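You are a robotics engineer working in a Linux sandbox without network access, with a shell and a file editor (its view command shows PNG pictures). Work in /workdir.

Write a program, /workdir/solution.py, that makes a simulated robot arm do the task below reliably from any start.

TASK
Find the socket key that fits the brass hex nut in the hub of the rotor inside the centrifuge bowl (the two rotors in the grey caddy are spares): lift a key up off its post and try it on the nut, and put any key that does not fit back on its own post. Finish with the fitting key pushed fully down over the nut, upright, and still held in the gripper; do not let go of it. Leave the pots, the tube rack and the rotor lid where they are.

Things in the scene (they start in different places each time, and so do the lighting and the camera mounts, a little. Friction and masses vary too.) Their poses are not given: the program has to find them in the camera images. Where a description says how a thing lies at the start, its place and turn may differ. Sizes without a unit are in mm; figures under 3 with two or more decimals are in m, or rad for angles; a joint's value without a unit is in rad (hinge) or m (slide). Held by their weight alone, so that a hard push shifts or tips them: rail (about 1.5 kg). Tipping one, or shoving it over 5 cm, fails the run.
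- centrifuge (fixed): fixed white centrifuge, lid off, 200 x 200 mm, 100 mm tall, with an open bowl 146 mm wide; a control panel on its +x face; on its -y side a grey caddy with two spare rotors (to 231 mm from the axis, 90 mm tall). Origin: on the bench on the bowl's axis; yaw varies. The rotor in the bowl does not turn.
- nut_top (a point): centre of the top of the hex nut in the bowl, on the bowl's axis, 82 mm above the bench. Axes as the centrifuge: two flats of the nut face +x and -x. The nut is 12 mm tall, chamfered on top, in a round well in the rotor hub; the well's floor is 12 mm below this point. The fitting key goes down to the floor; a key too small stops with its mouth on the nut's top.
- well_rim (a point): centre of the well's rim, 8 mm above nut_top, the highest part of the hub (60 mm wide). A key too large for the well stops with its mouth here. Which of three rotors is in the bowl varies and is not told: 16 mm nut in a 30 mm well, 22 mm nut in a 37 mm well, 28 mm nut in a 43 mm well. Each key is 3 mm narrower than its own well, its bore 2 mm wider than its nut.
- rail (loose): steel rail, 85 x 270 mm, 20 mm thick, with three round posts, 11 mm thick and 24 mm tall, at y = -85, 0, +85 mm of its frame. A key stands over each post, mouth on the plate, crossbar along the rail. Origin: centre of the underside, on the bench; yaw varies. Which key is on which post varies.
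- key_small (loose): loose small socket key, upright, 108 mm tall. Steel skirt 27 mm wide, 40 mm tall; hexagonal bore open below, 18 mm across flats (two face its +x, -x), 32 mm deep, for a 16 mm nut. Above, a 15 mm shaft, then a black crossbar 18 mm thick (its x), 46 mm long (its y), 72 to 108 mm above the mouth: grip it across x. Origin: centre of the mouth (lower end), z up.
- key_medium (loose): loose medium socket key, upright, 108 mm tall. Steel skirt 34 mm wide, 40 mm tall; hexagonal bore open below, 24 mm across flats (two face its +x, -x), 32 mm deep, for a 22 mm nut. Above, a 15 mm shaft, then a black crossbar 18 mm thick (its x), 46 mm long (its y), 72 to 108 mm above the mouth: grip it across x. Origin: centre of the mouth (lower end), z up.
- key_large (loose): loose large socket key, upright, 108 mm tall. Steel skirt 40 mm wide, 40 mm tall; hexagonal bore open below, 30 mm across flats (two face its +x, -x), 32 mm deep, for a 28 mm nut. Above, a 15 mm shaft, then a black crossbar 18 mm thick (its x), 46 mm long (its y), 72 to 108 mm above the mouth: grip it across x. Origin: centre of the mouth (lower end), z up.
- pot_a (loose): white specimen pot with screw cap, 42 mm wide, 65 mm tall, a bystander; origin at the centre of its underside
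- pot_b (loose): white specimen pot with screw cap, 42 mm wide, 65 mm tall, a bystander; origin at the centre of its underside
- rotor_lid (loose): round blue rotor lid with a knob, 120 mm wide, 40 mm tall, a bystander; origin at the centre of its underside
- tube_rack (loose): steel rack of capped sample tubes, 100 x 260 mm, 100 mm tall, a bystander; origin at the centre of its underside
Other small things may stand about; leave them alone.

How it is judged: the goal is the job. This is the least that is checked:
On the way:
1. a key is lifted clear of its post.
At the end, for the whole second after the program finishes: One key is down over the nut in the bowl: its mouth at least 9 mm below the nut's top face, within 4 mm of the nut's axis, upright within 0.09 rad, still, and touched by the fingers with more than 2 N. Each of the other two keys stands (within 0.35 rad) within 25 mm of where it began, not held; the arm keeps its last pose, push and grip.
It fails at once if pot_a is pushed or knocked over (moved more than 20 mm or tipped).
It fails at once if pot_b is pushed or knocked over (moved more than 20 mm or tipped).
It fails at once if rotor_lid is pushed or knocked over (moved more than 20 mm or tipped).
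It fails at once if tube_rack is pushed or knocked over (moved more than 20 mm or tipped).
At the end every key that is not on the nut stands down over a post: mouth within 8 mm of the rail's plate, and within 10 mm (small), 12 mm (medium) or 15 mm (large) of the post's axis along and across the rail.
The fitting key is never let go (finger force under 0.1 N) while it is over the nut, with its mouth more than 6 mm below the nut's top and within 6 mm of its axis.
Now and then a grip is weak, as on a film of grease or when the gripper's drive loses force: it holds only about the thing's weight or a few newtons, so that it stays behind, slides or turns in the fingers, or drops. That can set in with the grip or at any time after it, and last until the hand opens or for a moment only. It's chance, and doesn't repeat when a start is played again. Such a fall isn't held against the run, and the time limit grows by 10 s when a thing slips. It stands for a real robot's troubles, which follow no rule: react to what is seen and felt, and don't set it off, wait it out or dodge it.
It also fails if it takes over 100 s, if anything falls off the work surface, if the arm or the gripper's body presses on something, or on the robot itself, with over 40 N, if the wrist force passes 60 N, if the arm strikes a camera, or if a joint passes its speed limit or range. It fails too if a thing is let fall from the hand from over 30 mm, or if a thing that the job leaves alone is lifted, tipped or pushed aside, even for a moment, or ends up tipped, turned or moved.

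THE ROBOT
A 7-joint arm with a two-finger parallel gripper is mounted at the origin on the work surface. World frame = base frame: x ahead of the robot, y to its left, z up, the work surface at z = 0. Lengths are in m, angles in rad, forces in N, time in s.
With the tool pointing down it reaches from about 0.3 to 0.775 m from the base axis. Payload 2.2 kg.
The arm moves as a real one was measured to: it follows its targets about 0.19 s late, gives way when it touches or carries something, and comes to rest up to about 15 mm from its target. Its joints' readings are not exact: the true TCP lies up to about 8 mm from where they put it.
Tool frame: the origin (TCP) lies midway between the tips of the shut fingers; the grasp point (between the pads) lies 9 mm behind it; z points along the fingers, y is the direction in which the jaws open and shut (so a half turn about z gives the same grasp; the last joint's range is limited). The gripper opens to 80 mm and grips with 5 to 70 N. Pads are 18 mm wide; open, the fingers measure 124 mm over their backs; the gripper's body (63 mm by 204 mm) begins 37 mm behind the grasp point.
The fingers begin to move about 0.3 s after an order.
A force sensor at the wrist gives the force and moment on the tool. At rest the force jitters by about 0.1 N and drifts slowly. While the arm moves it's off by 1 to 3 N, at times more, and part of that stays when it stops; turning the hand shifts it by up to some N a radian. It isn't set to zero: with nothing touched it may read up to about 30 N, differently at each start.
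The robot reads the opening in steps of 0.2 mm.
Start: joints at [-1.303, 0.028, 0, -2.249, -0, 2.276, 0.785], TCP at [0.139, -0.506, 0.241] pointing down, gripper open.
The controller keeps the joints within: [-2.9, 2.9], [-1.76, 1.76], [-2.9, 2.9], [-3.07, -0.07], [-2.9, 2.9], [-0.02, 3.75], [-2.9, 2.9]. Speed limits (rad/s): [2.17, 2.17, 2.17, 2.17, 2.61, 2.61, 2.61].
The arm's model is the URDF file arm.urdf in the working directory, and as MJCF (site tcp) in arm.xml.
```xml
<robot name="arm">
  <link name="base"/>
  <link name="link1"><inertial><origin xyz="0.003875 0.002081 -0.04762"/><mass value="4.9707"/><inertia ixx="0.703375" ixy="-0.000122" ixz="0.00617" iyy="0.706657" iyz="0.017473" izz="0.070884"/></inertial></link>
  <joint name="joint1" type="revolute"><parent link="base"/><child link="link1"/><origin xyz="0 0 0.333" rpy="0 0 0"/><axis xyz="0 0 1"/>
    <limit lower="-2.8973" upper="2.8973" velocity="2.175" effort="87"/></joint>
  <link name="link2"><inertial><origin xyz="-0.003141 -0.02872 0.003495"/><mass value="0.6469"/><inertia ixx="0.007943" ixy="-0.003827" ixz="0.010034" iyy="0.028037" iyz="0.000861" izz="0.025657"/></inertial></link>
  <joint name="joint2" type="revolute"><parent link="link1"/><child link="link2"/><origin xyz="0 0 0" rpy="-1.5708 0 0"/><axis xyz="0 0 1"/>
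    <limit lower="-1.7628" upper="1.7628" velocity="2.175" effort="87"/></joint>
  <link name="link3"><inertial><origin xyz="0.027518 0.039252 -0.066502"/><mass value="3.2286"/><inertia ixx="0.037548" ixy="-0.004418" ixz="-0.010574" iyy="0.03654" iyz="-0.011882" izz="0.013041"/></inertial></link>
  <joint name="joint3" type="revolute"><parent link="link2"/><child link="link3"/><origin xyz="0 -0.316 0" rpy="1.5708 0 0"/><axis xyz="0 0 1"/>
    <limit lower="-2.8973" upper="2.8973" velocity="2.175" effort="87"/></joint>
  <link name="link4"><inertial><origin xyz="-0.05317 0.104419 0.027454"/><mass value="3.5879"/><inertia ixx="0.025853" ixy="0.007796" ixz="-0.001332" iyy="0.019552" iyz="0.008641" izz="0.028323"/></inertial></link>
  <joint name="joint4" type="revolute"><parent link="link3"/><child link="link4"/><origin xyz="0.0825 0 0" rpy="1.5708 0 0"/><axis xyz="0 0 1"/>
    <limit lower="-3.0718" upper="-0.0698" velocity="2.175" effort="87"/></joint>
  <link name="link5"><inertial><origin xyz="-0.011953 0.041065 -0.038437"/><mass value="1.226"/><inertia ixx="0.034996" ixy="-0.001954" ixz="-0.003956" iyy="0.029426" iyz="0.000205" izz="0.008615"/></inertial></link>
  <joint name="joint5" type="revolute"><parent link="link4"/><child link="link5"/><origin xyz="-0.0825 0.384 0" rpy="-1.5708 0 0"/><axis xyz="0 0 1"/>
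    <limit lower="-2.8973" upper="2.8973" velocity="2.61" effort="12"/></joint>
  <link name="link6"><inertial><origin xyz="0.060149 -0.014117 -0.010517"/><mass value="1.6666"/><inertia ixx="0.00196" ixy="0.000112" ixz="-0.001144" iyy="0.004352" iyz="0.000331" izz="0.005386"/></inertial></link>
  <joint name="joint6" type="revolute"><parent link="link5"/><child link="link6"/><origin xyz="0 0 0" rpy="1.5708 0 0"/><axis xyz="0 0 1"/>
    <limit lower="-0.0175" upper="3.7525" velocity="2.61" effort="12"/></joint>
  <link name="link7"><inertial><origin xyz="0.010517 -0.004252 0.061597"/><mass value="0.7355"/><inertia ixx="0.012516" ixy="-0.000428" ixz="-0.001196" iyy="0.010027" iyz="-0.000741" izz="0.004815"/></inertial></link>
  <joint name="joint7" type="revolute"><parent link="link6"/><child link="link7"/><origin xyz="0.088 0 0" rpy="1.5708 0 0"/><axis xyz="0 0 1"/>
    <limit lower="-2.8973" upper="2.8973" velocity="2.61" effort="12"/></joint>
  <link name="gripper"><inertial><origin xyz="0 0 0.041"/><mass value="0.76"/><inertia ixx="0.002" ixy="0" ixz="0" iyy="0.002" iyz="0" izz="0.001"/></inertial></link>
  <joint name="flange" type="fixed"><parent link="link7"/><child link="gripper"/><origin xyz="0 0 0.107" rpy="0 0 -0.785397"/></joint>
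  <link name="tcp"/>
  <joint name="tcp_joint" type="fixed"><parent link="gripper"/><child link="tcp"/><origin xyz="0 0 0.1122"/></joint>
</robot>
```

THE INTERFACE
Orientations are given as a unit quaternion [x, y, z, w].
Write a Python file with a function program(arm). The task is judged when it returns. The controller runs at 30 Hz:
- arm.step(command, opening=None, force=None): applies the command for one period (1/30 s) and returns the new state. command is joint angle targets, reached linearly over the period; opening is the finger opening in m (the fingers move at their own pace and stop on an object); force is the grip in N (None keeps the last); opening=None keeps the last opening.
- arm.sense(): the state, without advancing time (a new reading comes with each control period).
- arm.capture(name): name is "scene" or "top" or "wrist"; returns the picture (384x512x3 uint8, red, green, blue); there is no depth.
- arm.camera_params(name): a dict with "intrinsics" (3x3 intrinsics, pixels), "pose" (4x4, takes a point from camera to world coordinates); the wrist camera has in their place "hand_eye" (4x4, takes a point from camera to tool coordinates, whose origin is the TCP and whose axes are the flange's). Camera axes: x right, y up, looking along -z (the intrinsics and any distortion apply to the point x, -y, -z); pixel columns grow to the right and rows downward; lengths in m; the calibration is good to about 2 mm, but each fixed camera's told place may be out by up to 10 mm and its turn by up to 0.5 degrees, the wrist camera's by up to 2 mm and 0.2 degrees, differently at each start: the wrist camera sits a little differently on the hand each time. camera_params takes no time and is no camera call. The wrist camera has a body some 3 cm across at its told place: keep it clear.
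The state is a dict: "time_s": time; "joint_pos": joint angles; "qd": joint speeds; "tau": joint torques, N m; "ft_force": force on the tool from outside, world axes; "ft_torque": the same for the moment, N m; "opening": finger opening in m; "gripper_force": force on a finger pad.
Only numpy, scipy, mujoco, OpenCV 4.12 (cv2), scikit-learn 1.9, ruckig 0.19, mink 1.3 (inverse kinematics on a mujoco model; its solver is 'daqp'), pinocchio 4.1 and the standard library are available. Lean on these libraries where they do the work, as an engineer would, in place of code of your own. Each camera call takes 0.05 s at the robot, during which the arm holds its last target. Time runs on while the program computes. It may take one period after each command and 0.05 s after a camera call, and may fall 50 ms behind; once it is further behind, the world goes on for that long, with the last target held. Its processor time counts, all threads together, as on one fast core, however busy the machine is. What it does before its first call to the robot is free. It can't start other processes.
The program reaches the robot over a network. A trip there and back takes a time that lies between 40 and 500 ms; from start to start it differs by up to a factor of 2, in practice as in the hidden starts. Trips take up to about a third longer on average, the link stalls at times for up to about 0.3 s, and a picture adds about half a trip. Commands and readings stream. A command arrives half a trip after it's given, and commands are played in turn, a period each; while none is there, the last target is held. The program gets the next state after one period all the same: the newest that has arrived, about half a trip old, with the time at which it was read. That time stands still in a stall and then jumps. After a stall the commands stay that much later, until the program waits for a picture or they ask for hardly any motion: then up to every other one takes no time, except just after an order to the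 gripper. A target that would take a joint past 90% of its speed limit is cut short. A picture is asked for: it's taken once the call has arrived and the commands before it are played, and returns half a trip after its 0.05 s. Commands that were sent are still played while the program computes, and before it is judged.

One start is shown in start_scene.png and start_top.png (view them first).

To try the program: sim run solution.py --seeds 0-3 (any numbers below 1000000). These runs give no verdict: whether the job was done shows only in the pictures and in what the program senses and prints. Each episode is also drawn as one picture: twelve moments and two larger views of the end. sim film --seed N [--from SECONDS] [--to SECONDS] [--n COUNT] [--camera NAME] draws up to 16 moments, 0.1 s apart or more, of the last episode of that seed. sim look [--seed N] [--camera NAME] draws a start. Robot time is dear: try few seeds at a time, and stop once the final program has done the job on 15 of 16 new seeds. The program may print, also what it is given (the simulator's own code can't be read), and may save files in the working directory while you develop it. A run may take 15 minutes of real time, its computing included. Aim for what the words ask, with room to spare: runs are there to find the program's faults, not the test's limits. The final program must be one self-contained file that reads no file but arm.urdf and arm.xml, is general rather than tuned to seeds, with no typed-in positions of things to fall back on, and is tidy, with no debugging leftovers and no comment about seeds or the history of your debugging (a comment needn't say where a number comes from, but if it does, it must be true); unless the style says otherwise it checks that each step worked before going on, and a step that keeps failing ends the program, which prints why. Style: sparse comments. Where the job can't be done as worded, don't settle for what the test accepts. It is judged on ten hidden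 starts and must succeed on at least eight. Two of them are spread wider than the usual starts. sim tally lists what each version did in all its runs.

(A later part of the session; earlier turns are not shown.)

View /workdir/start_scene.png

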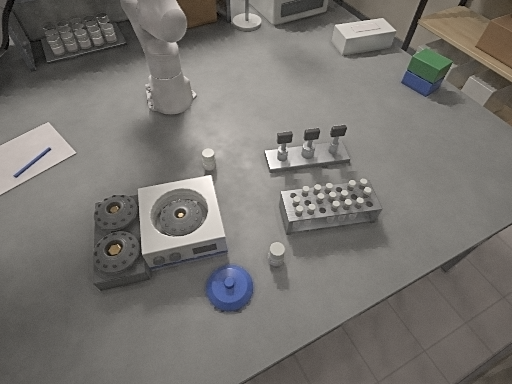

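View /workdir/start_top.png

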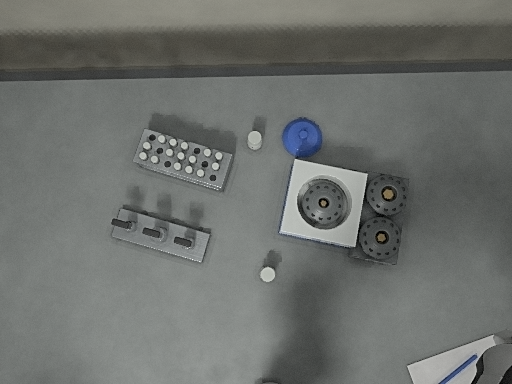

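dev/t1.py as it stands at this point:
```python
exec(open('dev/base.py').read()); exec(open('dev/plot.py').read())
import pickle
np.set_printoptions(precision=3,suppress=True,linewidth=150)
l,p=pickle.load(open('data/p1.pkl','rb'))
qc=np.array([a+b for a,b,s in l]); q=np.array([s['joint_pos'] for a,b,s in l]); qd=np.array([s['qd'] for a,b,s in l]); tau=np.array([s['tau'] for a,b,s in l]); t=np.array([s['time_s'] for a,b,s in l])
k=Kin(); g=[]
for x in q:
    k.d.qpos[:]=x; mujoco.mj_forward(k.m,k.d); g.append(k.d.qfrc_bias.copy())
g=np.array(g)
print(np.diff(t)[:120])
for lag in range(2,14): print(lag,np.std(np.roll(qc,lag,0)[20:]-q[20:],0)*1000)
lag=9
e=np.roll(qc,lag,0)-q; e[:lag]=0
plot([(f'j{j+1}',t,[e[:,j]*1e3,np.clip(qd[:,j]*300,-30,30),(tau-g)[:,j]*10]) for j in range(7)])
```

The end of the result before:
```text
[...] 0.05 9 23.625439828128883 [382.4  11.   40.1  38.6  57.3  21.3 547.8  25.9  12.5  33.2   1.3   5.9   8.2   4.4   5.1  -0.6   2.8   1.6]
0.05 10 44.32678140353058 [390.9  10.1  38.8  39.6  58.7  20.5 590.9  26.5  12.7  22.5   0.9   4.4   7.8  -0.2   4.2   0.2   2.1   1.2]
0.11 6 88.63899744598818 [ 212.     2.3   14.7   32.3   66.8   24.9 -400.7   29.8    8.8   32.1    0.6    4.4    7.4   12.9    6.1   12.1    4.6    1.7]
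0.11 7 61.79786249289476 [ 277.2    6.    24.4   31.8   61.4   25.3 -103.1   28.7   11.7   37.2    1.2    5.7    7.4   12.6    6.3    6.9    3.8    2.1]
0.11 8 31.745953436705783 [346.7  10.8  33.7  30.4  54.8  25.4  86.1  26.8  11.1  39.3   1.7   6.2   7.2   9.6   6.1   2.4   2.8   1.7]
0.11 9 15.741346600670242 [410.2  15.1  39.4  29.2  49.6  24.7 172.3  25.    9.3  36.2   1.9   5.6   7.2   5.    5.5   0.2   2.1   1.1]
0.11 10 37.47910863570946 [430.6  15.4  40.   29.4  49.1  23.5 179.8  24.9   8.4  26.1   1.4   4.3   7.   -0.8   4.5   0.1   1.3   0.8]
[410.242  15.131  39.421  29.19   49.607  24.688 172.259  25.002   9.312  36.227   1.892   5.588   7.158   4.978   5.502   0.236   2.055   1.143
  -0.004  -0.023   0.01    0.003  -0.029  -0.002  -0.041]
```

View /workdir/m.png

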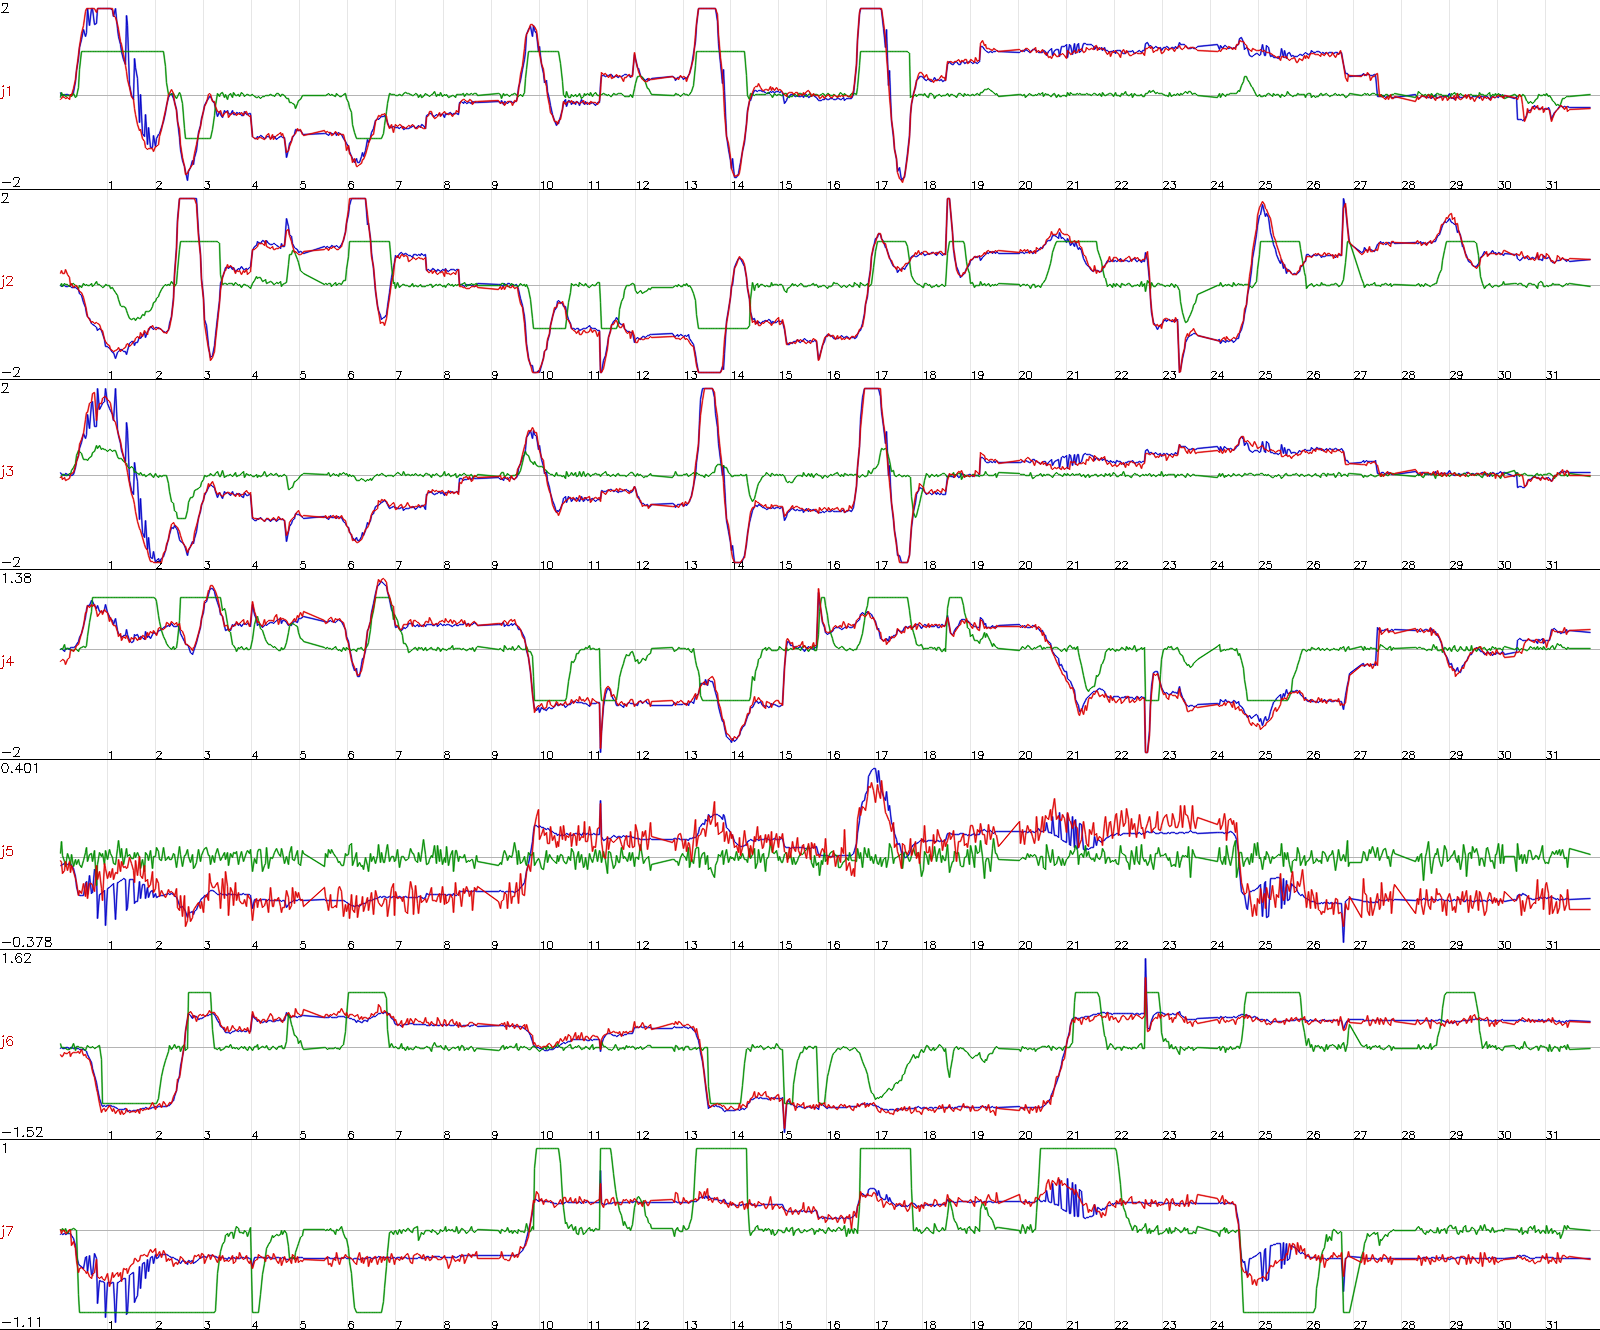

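```bash
cd /workdir; cat > dev/t3.py <<'E'
exec(open('dev/t1.py').read().split('print(np.diff')[0])
from scipy.signal import savgol_filter
qdd=savgol_filter(qd,7,2,deriv=1,delta=1/30,axis=0)
f=[]
for x,v,a,ta in zip(q,qd,qdd,tau):
    k.d.qpos[:]=x;k.d.qvel[:]=v;k.d.qacc[:]=a; mujoco.mj_inverse(k.m,k.d); f.append(ta-k.d.qfrc_inverse)
f=np.array(f)
for j in range(7):
    print(j+1,[ (np.median(f[m,j]).round(2),m.sum()) if m.any() else None for m in [(qd[:,j]>a)&(qd[:,j]<b) for a,b in [(-3,-.2),(-.2,-.04),(-.04,-.006),(.006,.04),(.04,.2),(.2,3)]]])
E
python dev/t3.py | sed 's/np.float64//g;s/np.int64//g'
```

```text
1 [None, ((-1.04), (32)), ((-0.95), (27)), ((0.52), (28)), ((0.56), (44)), ((0.87), (87))]
2 [((-1.43), (20)), ((-1.23), (40)), ((-1.24), (58)), ((0.87), (73)), ((0.92), (112)), ((0.99), (28))]
3 [None, ((-1.08), (3)), ((-0.97), (37)), ((0.38), (64)), None, None]
4 [None, ((-1.08), (89)), ((-1.09), (72)), ((0.51), (87)), ((0.54), (88)), ((0.54), (13))]
5 [None, None, None, None, None, None]
6 [((-0.99), (9)), ((-1.05), (52)), ((-1.06), (64)), ((0.53), (47)), ((0.53), (92)), ((0.55), (18))]
7 [((-0.41), (102)), ((-0.35), (59)), ((-0.34), (38)), ((0.35), (45)), ((0.36), (45)), ((0.37), (86))]
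```

```bash
cd /workdir; python - <<'E'
import mink,ruckig,inspect
print([x for x in dir(mink) if not x.startswith('_')])
print(inspect.signature(mink.solve_ik)); print(inspect.signature(mink.DofFreezingTask.__init__)); print(inspect.signature(mink.FrameTask.__init__))
print([x for x in dir(ruckig) if not x.startswith('_')])
E
cat > dev/10_motion.py <<'E'
import cv2
import mink
import mujoco
import numpy as np
import ruckig
from scipy.ndimage import map_coordinates
from scipy.optimize import least_squares
from scipy.spatial.transform import Rotation

DT = 1 / 30

# The arm's springs and joint friction, identified from its torque readings.
CARTESIAN_STIFFNESS = np.diag([400.0, 400, 400, 15, 15, 15])
JOINT_STIFFNESS = np.diag([40.0, 30, 50, 25, 35, 25, 10])
FRICTION_MID = np.array([-0.22, -0.18, -0.25, -0.28, 0.0, -0.26, 0.0])
FRICTION_HALF = np.array([0.72, 1.03, 0.0, 0.78, 0.0, 0.77, 0.33])
PARKED_JOINTS = [2, 4]


class Failure(Exception):
    pass


def wrap(angle, period=2 * np.pi):
    return (angle + period / 2) % period - period / 2


def heading(yaw):
    return np.array([np.cos(yaw), np.sin(yaw), 0.0])


def pointing_down(yaw):
    return np.column_stack([heading(yaw), heading(yaw - np.pi / 2), [0, 0, -1]])


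def pose(position, rotation):
    T = np.eye(4)
    T[:3, :3], T[:3, 3] = rotation, position
    return T


def apply(T, points):
    return np.asarray(points) @ T[:3, :3].T + T[:3, 3]


def yaw_of(T):
    return np.arctan2(T[1, 0], T[0, 0])


class Kinematics:
    def __init__(self):
        self.model = mujoco.MjModel.from_xml_path("arm.xml")
        self.config = mink.Configuration(self.model)
        self.task = mink.FrameTask("tcp", "site", position_cost=1.0, orientation_cost=0.05)
        self.parked = [mink.DofFreezingTask(self.model, PARKED_JOINTS)]

    def forward(self, q):
        self.config.update(q)
        return self.config.get_transform_frame_to_world("tcp", "site").as_matrix()

    def inverse(self, position, rotation, q, tip):
        """Joint angles that put the tool point `tip` at `position`."""
        self.config.update(q)
        for _ in range(20):
            now = self.config.get_transform_frame_to_world("tcp", "site").as_matrix()
            self.task.set_target(mink.SE3.from_matrix(pose(position - now[:3, :3] @ tip, rotation)))
            v = mink.solve_ik(self.config, [self.task], 1.0, "daqp", damping=1e-6, constraints=self.parked)
            self.config.integrate_inplace(v, 1.0)
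            if np.abs(v).max() < 1e-4:
                break
        return self.config.q

    def flange_jacobian(self, q):
        self.config.update(q)
        J = np.zeros((6, 7))
        mujoco.mj_jacBody(self.model, self.config.data, J[:3], J[3:], self.model.body("gripper").id)
        return J


class Robot:
    """Moves a tool point along straight lines, making up for friction, load and delay."""

    def __init__(self, arm):
        self.arm = arm
        self.kin = Kinematics()
        self.state = arm.sense()
        self.q_ref = self.state["joint_pos"].copy()
        self.q_ref[PARKED_JOINTS] = 0.0
        self.tip = np.zeros(3)
        self.goal = np.r_[self.tool()[:3, 3], yaw_of(self.tool())]
        self.direction = np.zeros(7)
        self.trim = np.zeros(7)
        self.load = 0.0
        self.opening, self.grip_force = None, None
        self.trips = []

    @property
    def delay(self):
        return float(np.median(self.trips)) + 0.1

    def tool(self):
        return self.kin.forward(self.state["joint_pos"])

    def position(self):
        return apply(self.tool(), self.tip)

    def set_tip(self, tip):
        self.goal[:3] += pointing_down(self.goal[3]) @ (tip - self.tip)
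        self.tip = np.array(tip, float)

    def look(self, name):
        before = self.state["time_s"]
        image = self.arm.capture(name)
        self.state = self.arm.sense()
        self.trips.append((self.state["time_s"] - before - 0.05) / 1.5)
        params = self.arm.camera_params(name)
        place = self.tool() @ params["hand_eye"] if name == "wrist" else params["pose"]
        return View(image, params["intrinsics"], place)

    def solve(self, goal):
        seed = self.q_ref.copy()
        seed[PARKED_JOINTS] = self.state["joint_pos"][PARKED_JOINTS]
        return self.kin.inverse(goal[:3], pointing_down(goal[3]), seed, self.tip)

    def tick(self, goal=None, error=None):
        """One control period; `error` is a joint error to be trimmed away."""
        if goal is not None:
            self.goal = np.array(goal, float)
        q = self.solve(self.goal)
        J = self.kin.flange_jacobian(q)
        K = J.T @ CARTESIAN_STIFFNESS @ J + JOINT_STIFFNESS
        step = q - self.q_ref if goal is not None else np.zeros(7)
        self.direction = np.clip(self.direction + step / 4e-4, -1, 1)
        if error is not None:
            idle = np.abs(step) < 1e-4
            self.direction = np.clip(self.direction + idle * np.sign(error) * (np.abs(error) > 4e-4) * 0.3, -1, 1)
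            gain = min(2.0, 0.6 / (self.delay + 0.15))
            self.trim = np.clip(self.trim + gain * DT * (FRICTION_HALF > 0) * (K @ error), -1.5, 1.5)
        torque = FRICTION_MID + FRICTION_HALF * self.direction + self.trim + J[2] * self.load
        self.q_ref = q
        command = q.copy()
        command[PARKED_JOINTS] = 0.0
        # The parked joints are pulled towards zero without disturbing the others.
        torque[PARKED_JOINTS] -= np.diag(JOINT_STIFFNESS)[PARKED_JOINTS] * q[PARKED_JOINTS]
        self.state = self.arm.step(q + np.linalg.solve(K, torque), self.opening, self.grip_force)

    def wait(self, seconds):
        for _ in range(int(np.ceil(seconds / DT))):
            self.tick()

    def path(self, position, yaw, speed):
        plan = ruckig.InputParameter(4)
        plan.current_position = list(self.goal)
        plan.target_position = [*position, self.goal[3] if yaw is None else yaw]
        plan.max_velocity = [speed] * 3 + [1.3]
        plan.max_acceleration = [0.9] * 3 + [4.0]
        plan.max_jerk = [5.0] * 3 + [20.0]
        plan.synchronization = ruckig.Synchronization.Phase
        trajectory = ruckig.Trajectory(4)
        ruckig.Ruckig(4).calculate(plan, trajectory)
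        times = np.arange(1, np.ceil(trajectory.duration / DT) + 1) * DT
        return [trajectory.at_time(min(t, trajectory.duration))[0] for t in times]

    def move(self, position, yaw=None, speed=0.35):
        for goal in self.path(position, yaw, speed):
            self.tick(goal)

    def settle(self, tolerance, timeout=2.5):
        """Waits until the tool rests within `tolerance` of its goal; tells whether it does."""
        self.wait(self.delay + 0.25)
        for _ in range(int(timeout / DT)):
            resting = np.abs(self.state["qd"][:6]).max() < 0.012
            turned = abs(wrap(yaw_of(self.tool()) - self.goal[3])) < 0.015
            if resting and turned and np.linalg.norm(self.position() - self.goal[:3]) < tolerance:
                return True
            self.tick(error=self.q_ref - self.state["joint_pos"] if resting else None)
        return False
E
cat > dev/fake.py <<'E'
import mujoco,numpy as np,collections
class Fake:
    def __init__(s,seed,trip,var=.2):
        r=np.random.default_rng(seed)
        s.m=mujoco.MjModel.from_xml_path('arm.xml'); m=s.m; m.opt.timestep=1/600; m.opt.gravity[:]=0
        m.opt.noslip_iterations=5
        m.dof_frictionloss[:]=np.array([.75,1.05,.68,.8,.7,.8,.35])*r.uniform(1-var,1+var,7)
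        s.off=np.array([-.22,-.18,-.3,-.28,0,-.26,0])+r.uniform(-var,var,7)*.5
        s.d=mujoco.MjData(m); s.d.qpos[:]=[-1.303,.028,0,-2.249,0,2.276,.785]; s.c=s.d.qpos.copy()
        s.n=int(trip*30)+1; s.Q=collections.deque([s.c.copy()]*s.n); s.trip=trip; s.load=0; mujoco.mj_forward(m,s.d)
    def sense(s): return dict(time_s=s.d.time,joint_pos=s.d.qpos.copy(),qd=s.d.qvel+np.random.randn(7)*.0015)
    def step(s,c,o=None,f=None):
        s.Q.append(c.copy()); c=s.Q.popleft(); J=np.zeros((6,7))
        for i in range(20):
            x=s.c+(c-s.c)*(i+1)/20
            mujoco.mj_jacBody(s.m,s.d,J[:3],J[3:],8)
            K=J.T@np.diag([400,400,400,15,15,15])@J+np.diag([40,30,50,25,35,25,10]); D=J.T@np.diag([37,37,37,2,2,2])@J+np.diag([4,6,5,5,3,2,1])
            s.d.qfrc_applied[:]=K@(x-s.d.qpos)-D@s.d.qvel-s.off-J[2]*s.load
            mujoco.mj_step(s.m,s.d)
        s.c=c; return s.sense()
E
cat > dev/t4.py <<'E'
exec(open('dev/10_motion.py').read()); exec(open('dev/fake.py').read())
import time
np.set_printoptions(precision=1,suppress=True,linewidth=200)
for var in (.03,.2):
  for trip in (.06,.25,.55):
    T=[];E=[];t0=time.time()
    for seed in range(3):
        a=Fake(seed,trip,var); r=Robot(a); r.trips=[trip]; r.set_tip(np.array([0,0,.083]))
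        g=np.random.default_rng(seed)
        for p,y in [([.5,-.3,.15],0),([.55,.15,.15],1.5),([.55,.15,.02],1.5),([.55,.15,.15],1.5),([.5,-.25,.15],1.2),([.5,-.25,.1],1.2),([.501,-.252,.1],1.2),([.5,-.25,.1],1.2)]:
            r.move(p,y); t=a.d.time; r.settle(.0005,4); T.append(a.d.time-t); r.wait(.7); E.append(np.linalg.norm(r.position()-p)*1e3)
    print(var,trip,np.array(T),'\n       ',np.array(E),(time.time()-t0)/3/a.d.time)
E
python dev/t4.py
```

```text
['AxisAlignTask', 'CollisionAvoidanceLimit', 'ComTask', 'Configuration', 'ConfigurationLimit', 'Constraint', 'DampingTask', 'DofFreezingTask', 'EqualityConstraintTask', 'FRAME_TO_ENUM', 'FRAME_TO_JAC_FUNC', 'FRAME_TO_POS_ATTR', 'FRAME_TO_XMAT_ATTR', 'FrameTask', 'FreeJointVelocityLimit', 'IntegrationTimestepNotSet', 'InvalidConstraint', 'InvalidDamping', 'InvalidFrame', 'InvalidGain', 'InvalidKeyframe', 'InvalidMocapBody', 'InvalidTarget', 'KineticEnergyRegularizationTask', 'Limit', 'LimitDefinitionError', 'LookAtTask', 'MatrixLieGroup', 'MinkError', 'NoSolutionFound', 'NotWithinConfigurationLimits', 'Objective', 'PostureTask', 'RelativeFrameTask', 'SE3', 'SO3', 'SUPPORTED_FRAMES', 'TargetNotSet', 'Task', 'TaskDefinitionError', 'UnsupportedFrame', 'VelocityLimit', 'build_ik', 'configuration', 'constants', 'custom_configuration_vector', 'exceptions', 'get_body_geom_ids', 'get_body_joint_ids', 'get_freejoint_dims', 'get_subtree_body_ids', 'get_subtree_geom_ids', 'get_subtree_joint_ids', 'lie', 'limits', 'move_mocap_to_frame', 'solve_ik', 'tasks', 'utils']
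(configuration: mink.configuration.Configuration, tasks: Sequence[mink.tasks.task.BaseTask], dt: float, solver: str, damping: float = 1e-12, safety_break: bool = False, limits: Optional[Sequence[mink.limits.limit.Limit]] = None, constraints: Optional[Sequence[mink.tasks.task.Task]] = None, **kwargs) -> numpy.ndarray
(self, model: 'mujoco.MjModel', dof_indices: 'list[int]', gain: 'float' = 1.0)
(self, frame_name: 'str | int', frame_type: 'str', position_cost: 'npt.ArrayLike', orientation_cost: 'npt.ArrayLike', gain: 'float' = 1.0, lm_damping: 'float' = 0.0)
['Bound', 'BrakeProfile', 'Continuous', 'ControlInterface', 'Discrete', 'DurationDiscretization', 'Error', 'ErrorExecutionTimeCalculation', 'ErrorInvalidInput', 'ErrorPositionalLimits', 'ErrorSynchronizationCalculation', 'Finished', 'InputParameter', 'No', 'OutputParameter', 'Phase', 'Position', 'Profile', 'Result', 'Ruckig', 'RuckigError', 'Synchronization', 'Time', 'TimeIfNecessary', 'Trajectory', 'Velocity', 'Working']
0.03 0.06 [1.6 1.8 1.9 2.6 1.6 1.9 0.4 0.4 1.6 1.5 2.5 2.5 1.5 1.6 0.4 0.4 1.6 1.8 2.1 1.3 1.6 1.6 0.4 0.4] 
        [0.2 0.1 0.2 0.4 0.2 0.4 0.5 0.4 0.4 0.4 0.2 0.2 0.3 0.5 0.3 0.5 0.3 0.1 0.2 0.4 0.5 0.6 0.3 0.5] 0.06177505606117636
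0.03 0.25 [2.4 2.4 2.5 2.8 2.3 2.4 0.6 0.6 2.6 2.4 3.3 2.3 2.3 2.4 0.6 0.6 2.3 2.3 2.4 2.8 2.2 2.3 0.6 0.6] 
        [0.1 0.  0.4 0.3 0.1 0.4 0.1 0.5 0.5 0.1 0.2 0.4 0.3 0.3 0.2 0.4 0.2 0.1 0.3 0.3 0.1 0.4 0.4 0.4] 0.041308824543495305
0.03 0.55 [3.9 3.9 4.1 4.1 3.9 4.1 0.9 0.9 4.1 4.  4.5 4.1 4.  4.1 0.9 0.9 3.9 3.9 4.  4.1 3.8 4.1 0.9 0.9] 
        [0.1 0.1 0.2 0.3 0.1 0.4 0.4 0.4 0.4 0.2 0.4 0.2 0.1 0.3 0.3 0.4 0.1 0.  0.2 0.3 0.1 0.2 0.4 0.4] 0.05232087103261278
0.2 0.06 [4.4 4.4 4.4 1.6 4.4 4.4 4.4 4.4 1.5 1.9 1.8 3.  1.4 1.8 0.9 1.4 1.5 4.4 4.4 2.2 4.4 4.4 4.4 4.4] 
        [1.1 1.1 1.4 0.3 0.4 0.9 1.  1.  0.1 0.3 0.3 0.2 0.2 0.2 0.2 0.5 0.5 1.4 1.2 0.9 1.2 1.1 1.2 1.2] 0.036071612422647205
0.2 0.25 [4.6 4.6 4.6 4.6 4.6 2.9 4.6 4.6 2.5 2.8 2.8 3.  2.9 3.  1.4 2.1 4.6 4.6 2.4 4.6 4.6 2.8 4.6 4.6] 
        [1.4 1.3 1.5 1.2 1.4 0.7 1.3 1.3 0.1 0.4 0.2 0.2 0.3 0.2 0.3 0.2 1.2 1.1 0.8 1.  1.2 0.7 1.2 1.2] 0.04543191767250526
0.2 0.55 [4.9 4.9 4.2 3.8 4.9 4.9 4.9 4.2 4.  4.6 4.9 4.5 4.3 4.9 2.5 3.4 4.9 4.9 4.1 4.  4.9 4.5 3.  3. ] 
        [0.6 1.  1.4 1.1 0.9 1.4 1.  0.9 0.1 0.3 0.3 0.3 0.1 0.2 0.2 0.3 0.6 0.8 1.5 0.6 0.6 0.7 0.8 0.8] 0.04980620787954672
```

```bash
cd /workdir; cat > dev/t5.py <<'E'
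exec(open('dev/10_motion.py').read()); exec(open('dev/fake.py').read()); exec(open('dev/plot.py').read())
import sys
a=Fake(int(sys.argv[1]),float(sys.argv[2]),float(sys.argv[3])); r=Robot(a); r.trips=[a.trip]; r.set_tip(np.array([0,0,.083]))
L=[]; tk=r.tick
def tick(*x,**k):
    tk(*x,**k); L.append(np.r_[a.d.time,np.clip((r.q_ref-r.state['joint_pos'])*1e3,-10,10),r.direction*3,r.trim*10,np.clip((r.goal[:3]-r.position())*1e3,-5,5)])
r.tick=tick
for p,y in [([.5,-.3,.15],0),([.55,.15,.15],1.5),([.55,.15,.02],1.5),([.55,.15,.15],1.5),([.5,-.25,.15],1.2),([.5,-.25,.1],1.2),([.501,-.252,.1],1.2),([.5,-.25,.1],1.2)]:
    r.move(p,y); r.settle(.0005,4)
L=np.array(L)
plot([(f'j{j+1}',L[:,0],[L[:,1+j],L[:,8+j],L[:,15+j]]) for j in range(7)]+[('xyz',L[:,0],L[:,-3:].T)],H=160)
E
python dev/t5.py 0 .25 .03
```

View /workdir/m.png

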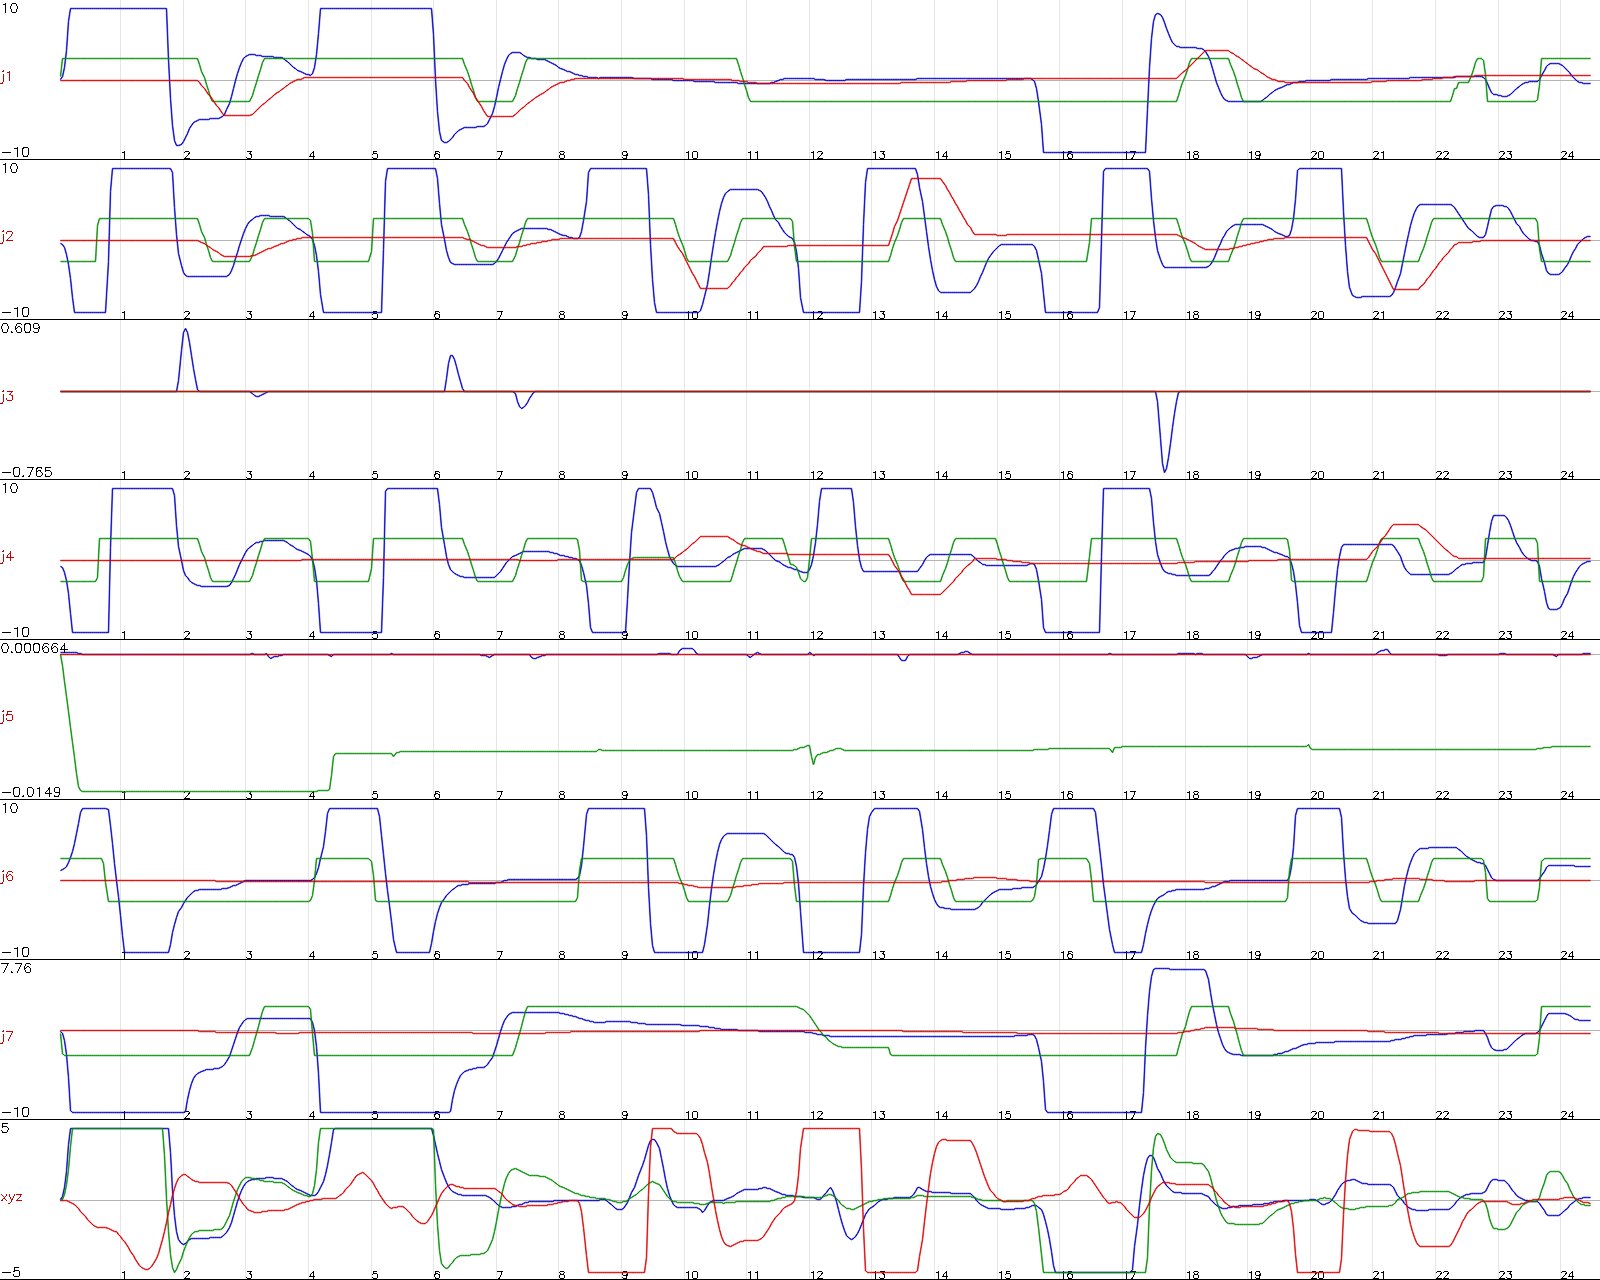

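```bash
cd /workdir; python - <<'E'
s=open('dev/10_motion.py').read()
s=s.replace('''FRICTION_MID = np.array([-0.22, -0.18, -0.25, -0.28, 0.0, -0.26, 0.0])
FRICTION_HALF = np.array([0.72, 1.03, 0.0, 0.78, 0.0, 0.77, 0.33])
PARKED_JOINTS = [2, 4]
''','''CARTESIAN_DAMPING = np.diag([37.0, 37, 37, 2, 2, 2])
JOINT_DAMPING = np.diag([4.0, 6, 5, 5, 3, 2, 1])
FRICTION = np.array([[-0.95, -1.2, -0.3, -1.07, 0.0, -1.04, -0.33],
                     [0.5, 0.85, -0.3, 0.5, 0.0, 0.52, 0.33]])
PARKED_JOINTS = [2, 4]
DRIVEN = np.array([1, 1, 0, 1, 0, 1, 1])
''').replace("springs and joint friction","springs, dampers and joint friction (backward, forward)")
a=s.index("    def flange_jacobian"); b=s.index("class Robot")
s=s[:a]+'''    def dynamics(self, q):
        """Flange Jacobian, and the stiffness, damping and inertia of the joints."""
        self.config.update(q)
        J = np.zeros((6, 7))
        mujoco.mj_jacBody(self.model, self.config.data, J[:3], J[3:], self.model.body("gripper").id)
        return (J, J.T @ CARTESIAN_STIFFNESS @ J + JOINT_STIFFNESS,
                J.T @ CARTESIAN_DAMPING @ J + JOINT_DAMPING, self.config.get_inertia_matrix())


'''+s[b:]
s=s.replace('''        self.direction = np.zeros(7)
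        self.trim = np.zeros(7)
''','''        self.velocity = np.zeros(7)
        self.forward_share = np.full(7, 0.5)
        self.friction = FRICTION.copy()
''').replace("        self.q_ref[PARKED_JOINTS] = 0.0\n","")
a=s.index("    def solve("); b=s.index("    def wait(")
s=s[:a]+'''    def solve(self, goal, seed):
        return self.kin.inverse(goal[:3], pointing_down(goal[3]), seed, self.tip)

    def tick(self, goal=None):
        q = self.q_ref
        if goal is not None:
            self.goal = np.array(goal, float)
            q = self.solve(self.goal, q)
        velocity = (q - self.q_ref) / DT
        acceleration = np.clip((velocity - self.velocity) / DT, -4, 4)
        self.forward_share = np.clip(self.forward_share + velocity * DT / 6e-4, 0, 1)
        self.q_ref, self.velocity = q, velocity
        J, K, D, M = self.kin.dynamics(q)
        torque = (self.friction[0] + self.forward_share * (self.friction[1] - self.friction[0])
                  + J[2] * self.load + D @ velocity + M @ acceleration)
        self.state = self.arm.step(q + np.linalg.solve(K, torque), self.opening, self.grip_force)

    def correct(self):
        """Learns from the error at rest how much torque the joints' friction takes."""
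        q = self.state["joint_pos"]
        self.q_ref = self.solve(self.goal, q)
        error = self.q_ref - q
        missing = DRIVEN * (self.kin.dynamics(q)[1] @ error)
        shares = np.array([1 - self.forward_share, self.forward_share])
        self.friction = np.clip(self.friction + 0.8 * shares * missing, FRICTION - 1.2, FRICTION + 1.2)
        self.forward_share = np.where(np.abs(error) > 3e-4, error > 0, self.forward_share)

'''+s[b:]
a=s.index("    def settle(")
s=s[:a]+'''    def rest(self):
        self.wait(self.delay + 0.2)
        for _ in range(30):
            if np.abs(self.state["qd"]).max() < 0.01:
                break
            self.tick()

    def settle(self, tolerance, tries=4):
        """Brings the tool to rest within `tolerance` of its goal; tells whether that worked."""
        self.rest()
        for attempt in range(tries + 1):
            turned = abs(wrap(yaw_of(self.tool()) - self.goal[3])) < 0.015
            if turned and np.linalg.norm(self.position() - self.goal[:3]) < tolerance:
                return True
            if attempt < tries:
                self.correct()
                self.rest()
        return False
'''
open('dev/10_motion.py','w').write(s)
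E
sed -i 's/settle(.0005,4)/settle(.0005,5)/' dev/t4.py; python dev/t4.py;  sed -i 's/r.direction\*3,r.trim\*10/r.forward_share*6-3,(r.friction-FRICTION)[1]*10/' dev/t5.py; python dev/t5.py 0 .25 .2
```

View /workdir/m.png

```text
0.03 0.06 [0.7 0.4 0.7 1.5 1.1 1.8 1.5 0.4 0.7 0.4 0.7 1.5 1.1 1.1 1.5 1.1 0.7 0.4 0.7 1.5 1.1 1.8 1.5 0.4] 
        [0.3 0.2 0.1 0.1 0.2 0.4 0.4 0.1 0.2 0.2 0.3 0.1 0.3 0.1 0.1 0.3 0.2 0.2 0.1 0.1 0.2 0.4 0.4 0.1] 0.05100755533063685
0.03 0.25 [1.1 0.6 1.1 2.3 1.7 2.8 2.3 0.6 1.1 0.6 1.1 2.3 1.7 1.7 2.3 1.7 1.1 0.6 1.1 2.3 1.7 2.8 2.3 0.6] 
        [0.3 0.2 0.1 0.1 0.2 0.4 0.4 0.1 0.2 0.2 0.3 0.1 0.3 0.1 0.2 0.3 0.2 0.2 0.1 0.1 0.2 0.4 0.4 0.1] 0.05090190421425431
0.03 0.55 [1.8 0.9 1.7 3.5 2.6 2.6 3.5 2.6 1.7 0.9 1.7 3.5 2.6 2.6 3.5 2.6 1.8 0.9 1.7 3.5 2.6 2.6 3.5 2.6] 
        [0.3 0.2 0.1 0.1 0.3 0.5 0.3 0.4 0.2 0.2 0.3 0.1 0.3 0.1 0.2 0.3 0.2 0.2 0.1 0.1 0.3 0.5 0.3 0.4] 0.03262281898046594
0.2 0.06 [1.6 0.8 0.7 1.8 1.1 1.1 1.5 0.7 0.4 0.4 1.1 1.5 1.1 1.1 1.5 1.1 1.6 0.7 0.7 1.8 1.1 1.1 1.5 0.7] 
        [0.1 0.2 0.5 0.5 0.5 0.3 0.4 0.5 0.4 0.5 0.4 0.4 0.1 0.2 0.3 0.4 0.4 0.2 0.1 0.4 0.5 0.2 0.4 0.5] 0.03507957267489108
0.2 0.25 [2.4 1.1 1.1 2.3 1.7 2.3 2.3 1.1 0.6 0.6 1.7 2.3 1.7 1.7 2.3 1.7 1.2 0.6 1.1 2.3 1.7 2.3 2.3 0.6] 
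        [0.2 0.2 0.6 0.4 0.2 0.5 0.4 0.4 0.4 0.5 0.4 0.4 0.1 0.3 0.3 0.4 0.7 0.3 0.3 0.1 0.2 0.3 0.4 0.5] 0.03577382634938856
0.2 0.55 [3.6 1.7 1.7 3.5 2.6 2.6 3.5 2.6 0.9 0.9 2.6 3.5 2.6 2.6 3.5 2.6 1.8 0.9 1.7 3.5 2.6 3.5 3.5 0.9] 
        [0.2 0.2 0.6 0.2 0.3 0.5 0.5 0.4 0.4 0.5 0.4 0.4 0.1 0.2 0.3 0.5 0.7 0.3 0.3 0.1 0.2 0.3 0.4 0.5] 0.032800198585515715
```

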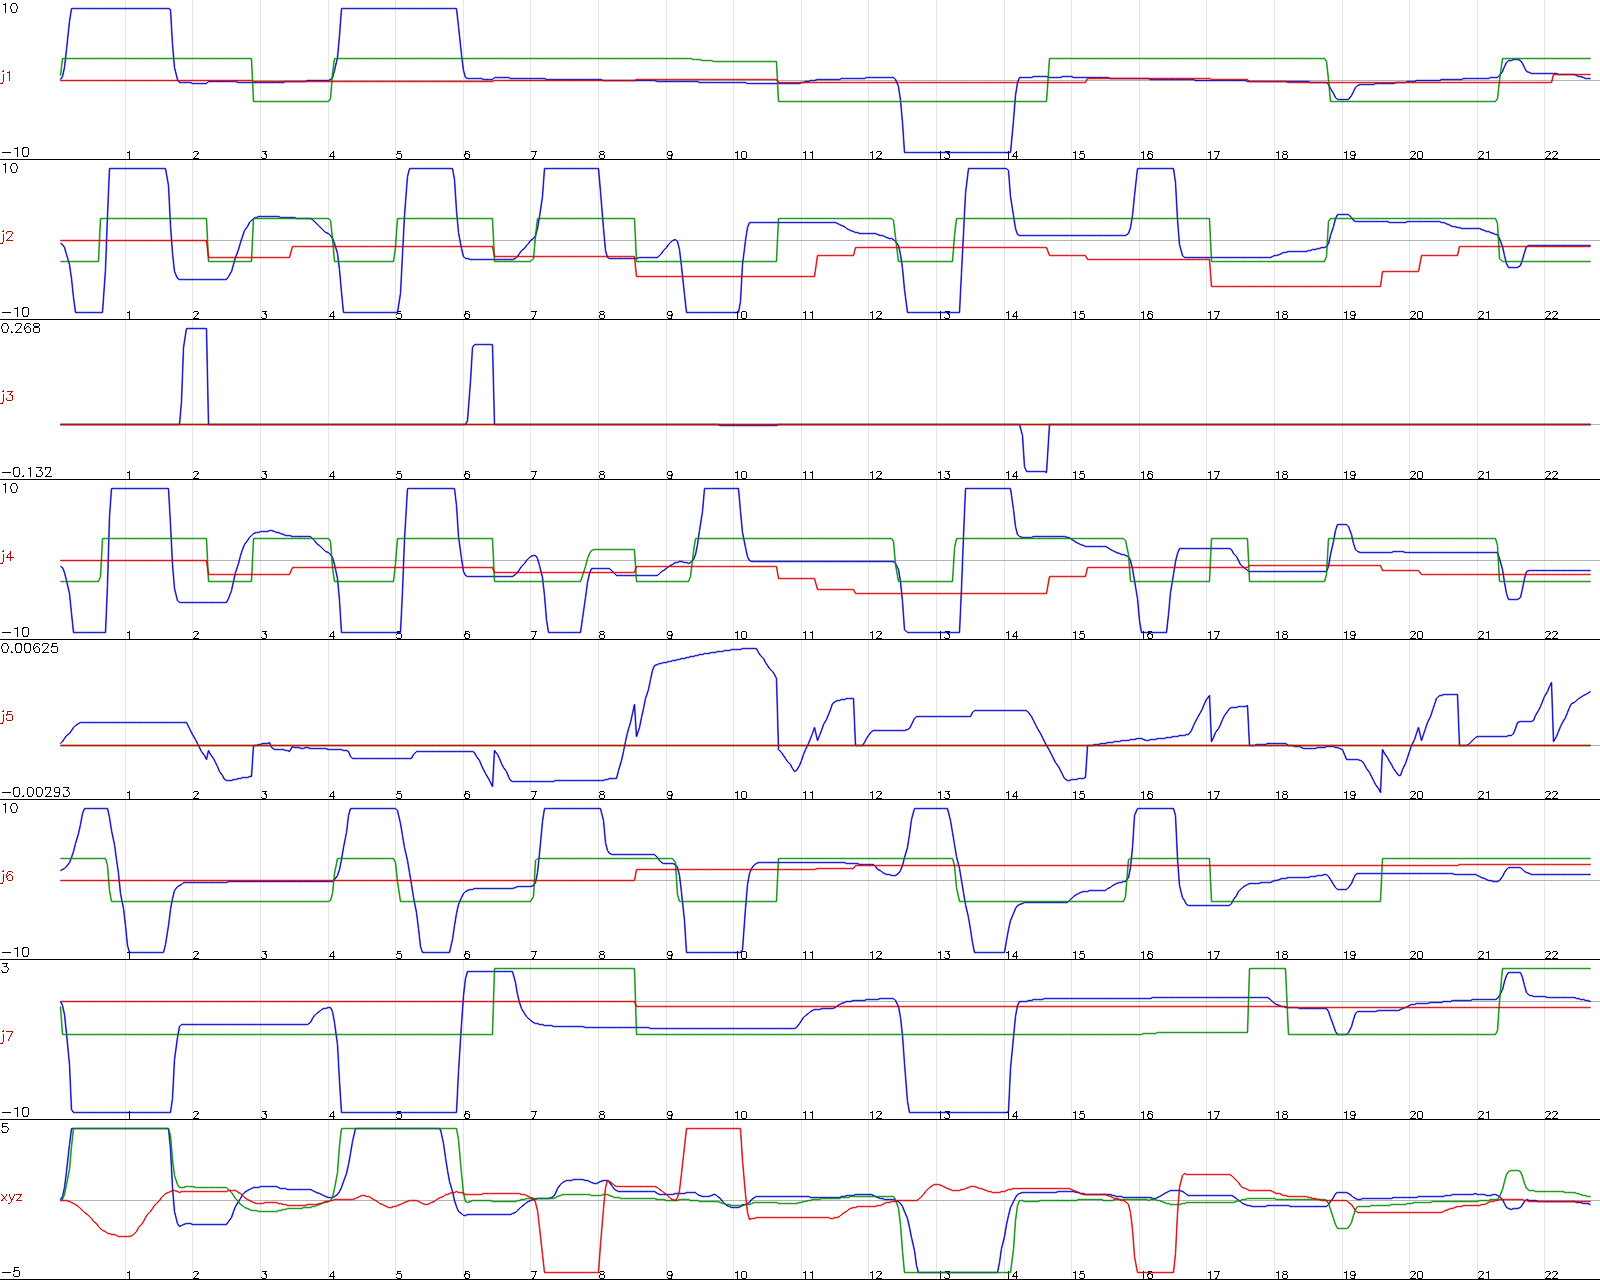

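```bash
cd /workdir; python -c "
import pickle,cv2,numpy as np
l,p=pickle.load(open('data/p1.pkl','rb'))
z=lambda i,x,y,w,h,f: cv2.resize(p[i][0][y:y+h,x:x+w,::-1],None,fx=f,fy=f,interpolation=cv2.INTER_CUBIC)
cv2.imwrite('m.png',np.vstack([z(4,120,100,400,130,4),np.hstack([z(1,205,65,120,120,5),z(2,200,150,120,120,5),z(6,220,165,100,150,4)]),z(2,120,70,400,100,4)]))"
```

View /workdir/m.png

```text
Traceback (most recent call last):
  File "<string>", line 5, in <module>
    cv2.imwrite('m.png',np.vstack([z(4,120,100,400,130,4),np.hstack([z(1,205,65,120,120,5),z(2,200,150,120,120,5),z(6,220,165,100,150,4)]),z(2,120,70,400,100,4)]))
                        ~~~~~~~~~^^^^^^^^^^^^^^^^^^^^^^^^^^^^^^^^^^^^^^^^^^^^^^^^^^^^^^^^^^^^^^^^^^^^^^^^^^^^^^^^^^^^^^^^^^^^^^^^^^^^^^^^^^^^^^^^^^^^^^^^^^^^^^^^^
ValueError: all the input array dimensions except for the concatenation axis must match exactly, but along dimension 1, the array at index 0 has size 1568 and the array at index 1 has size 1600
```

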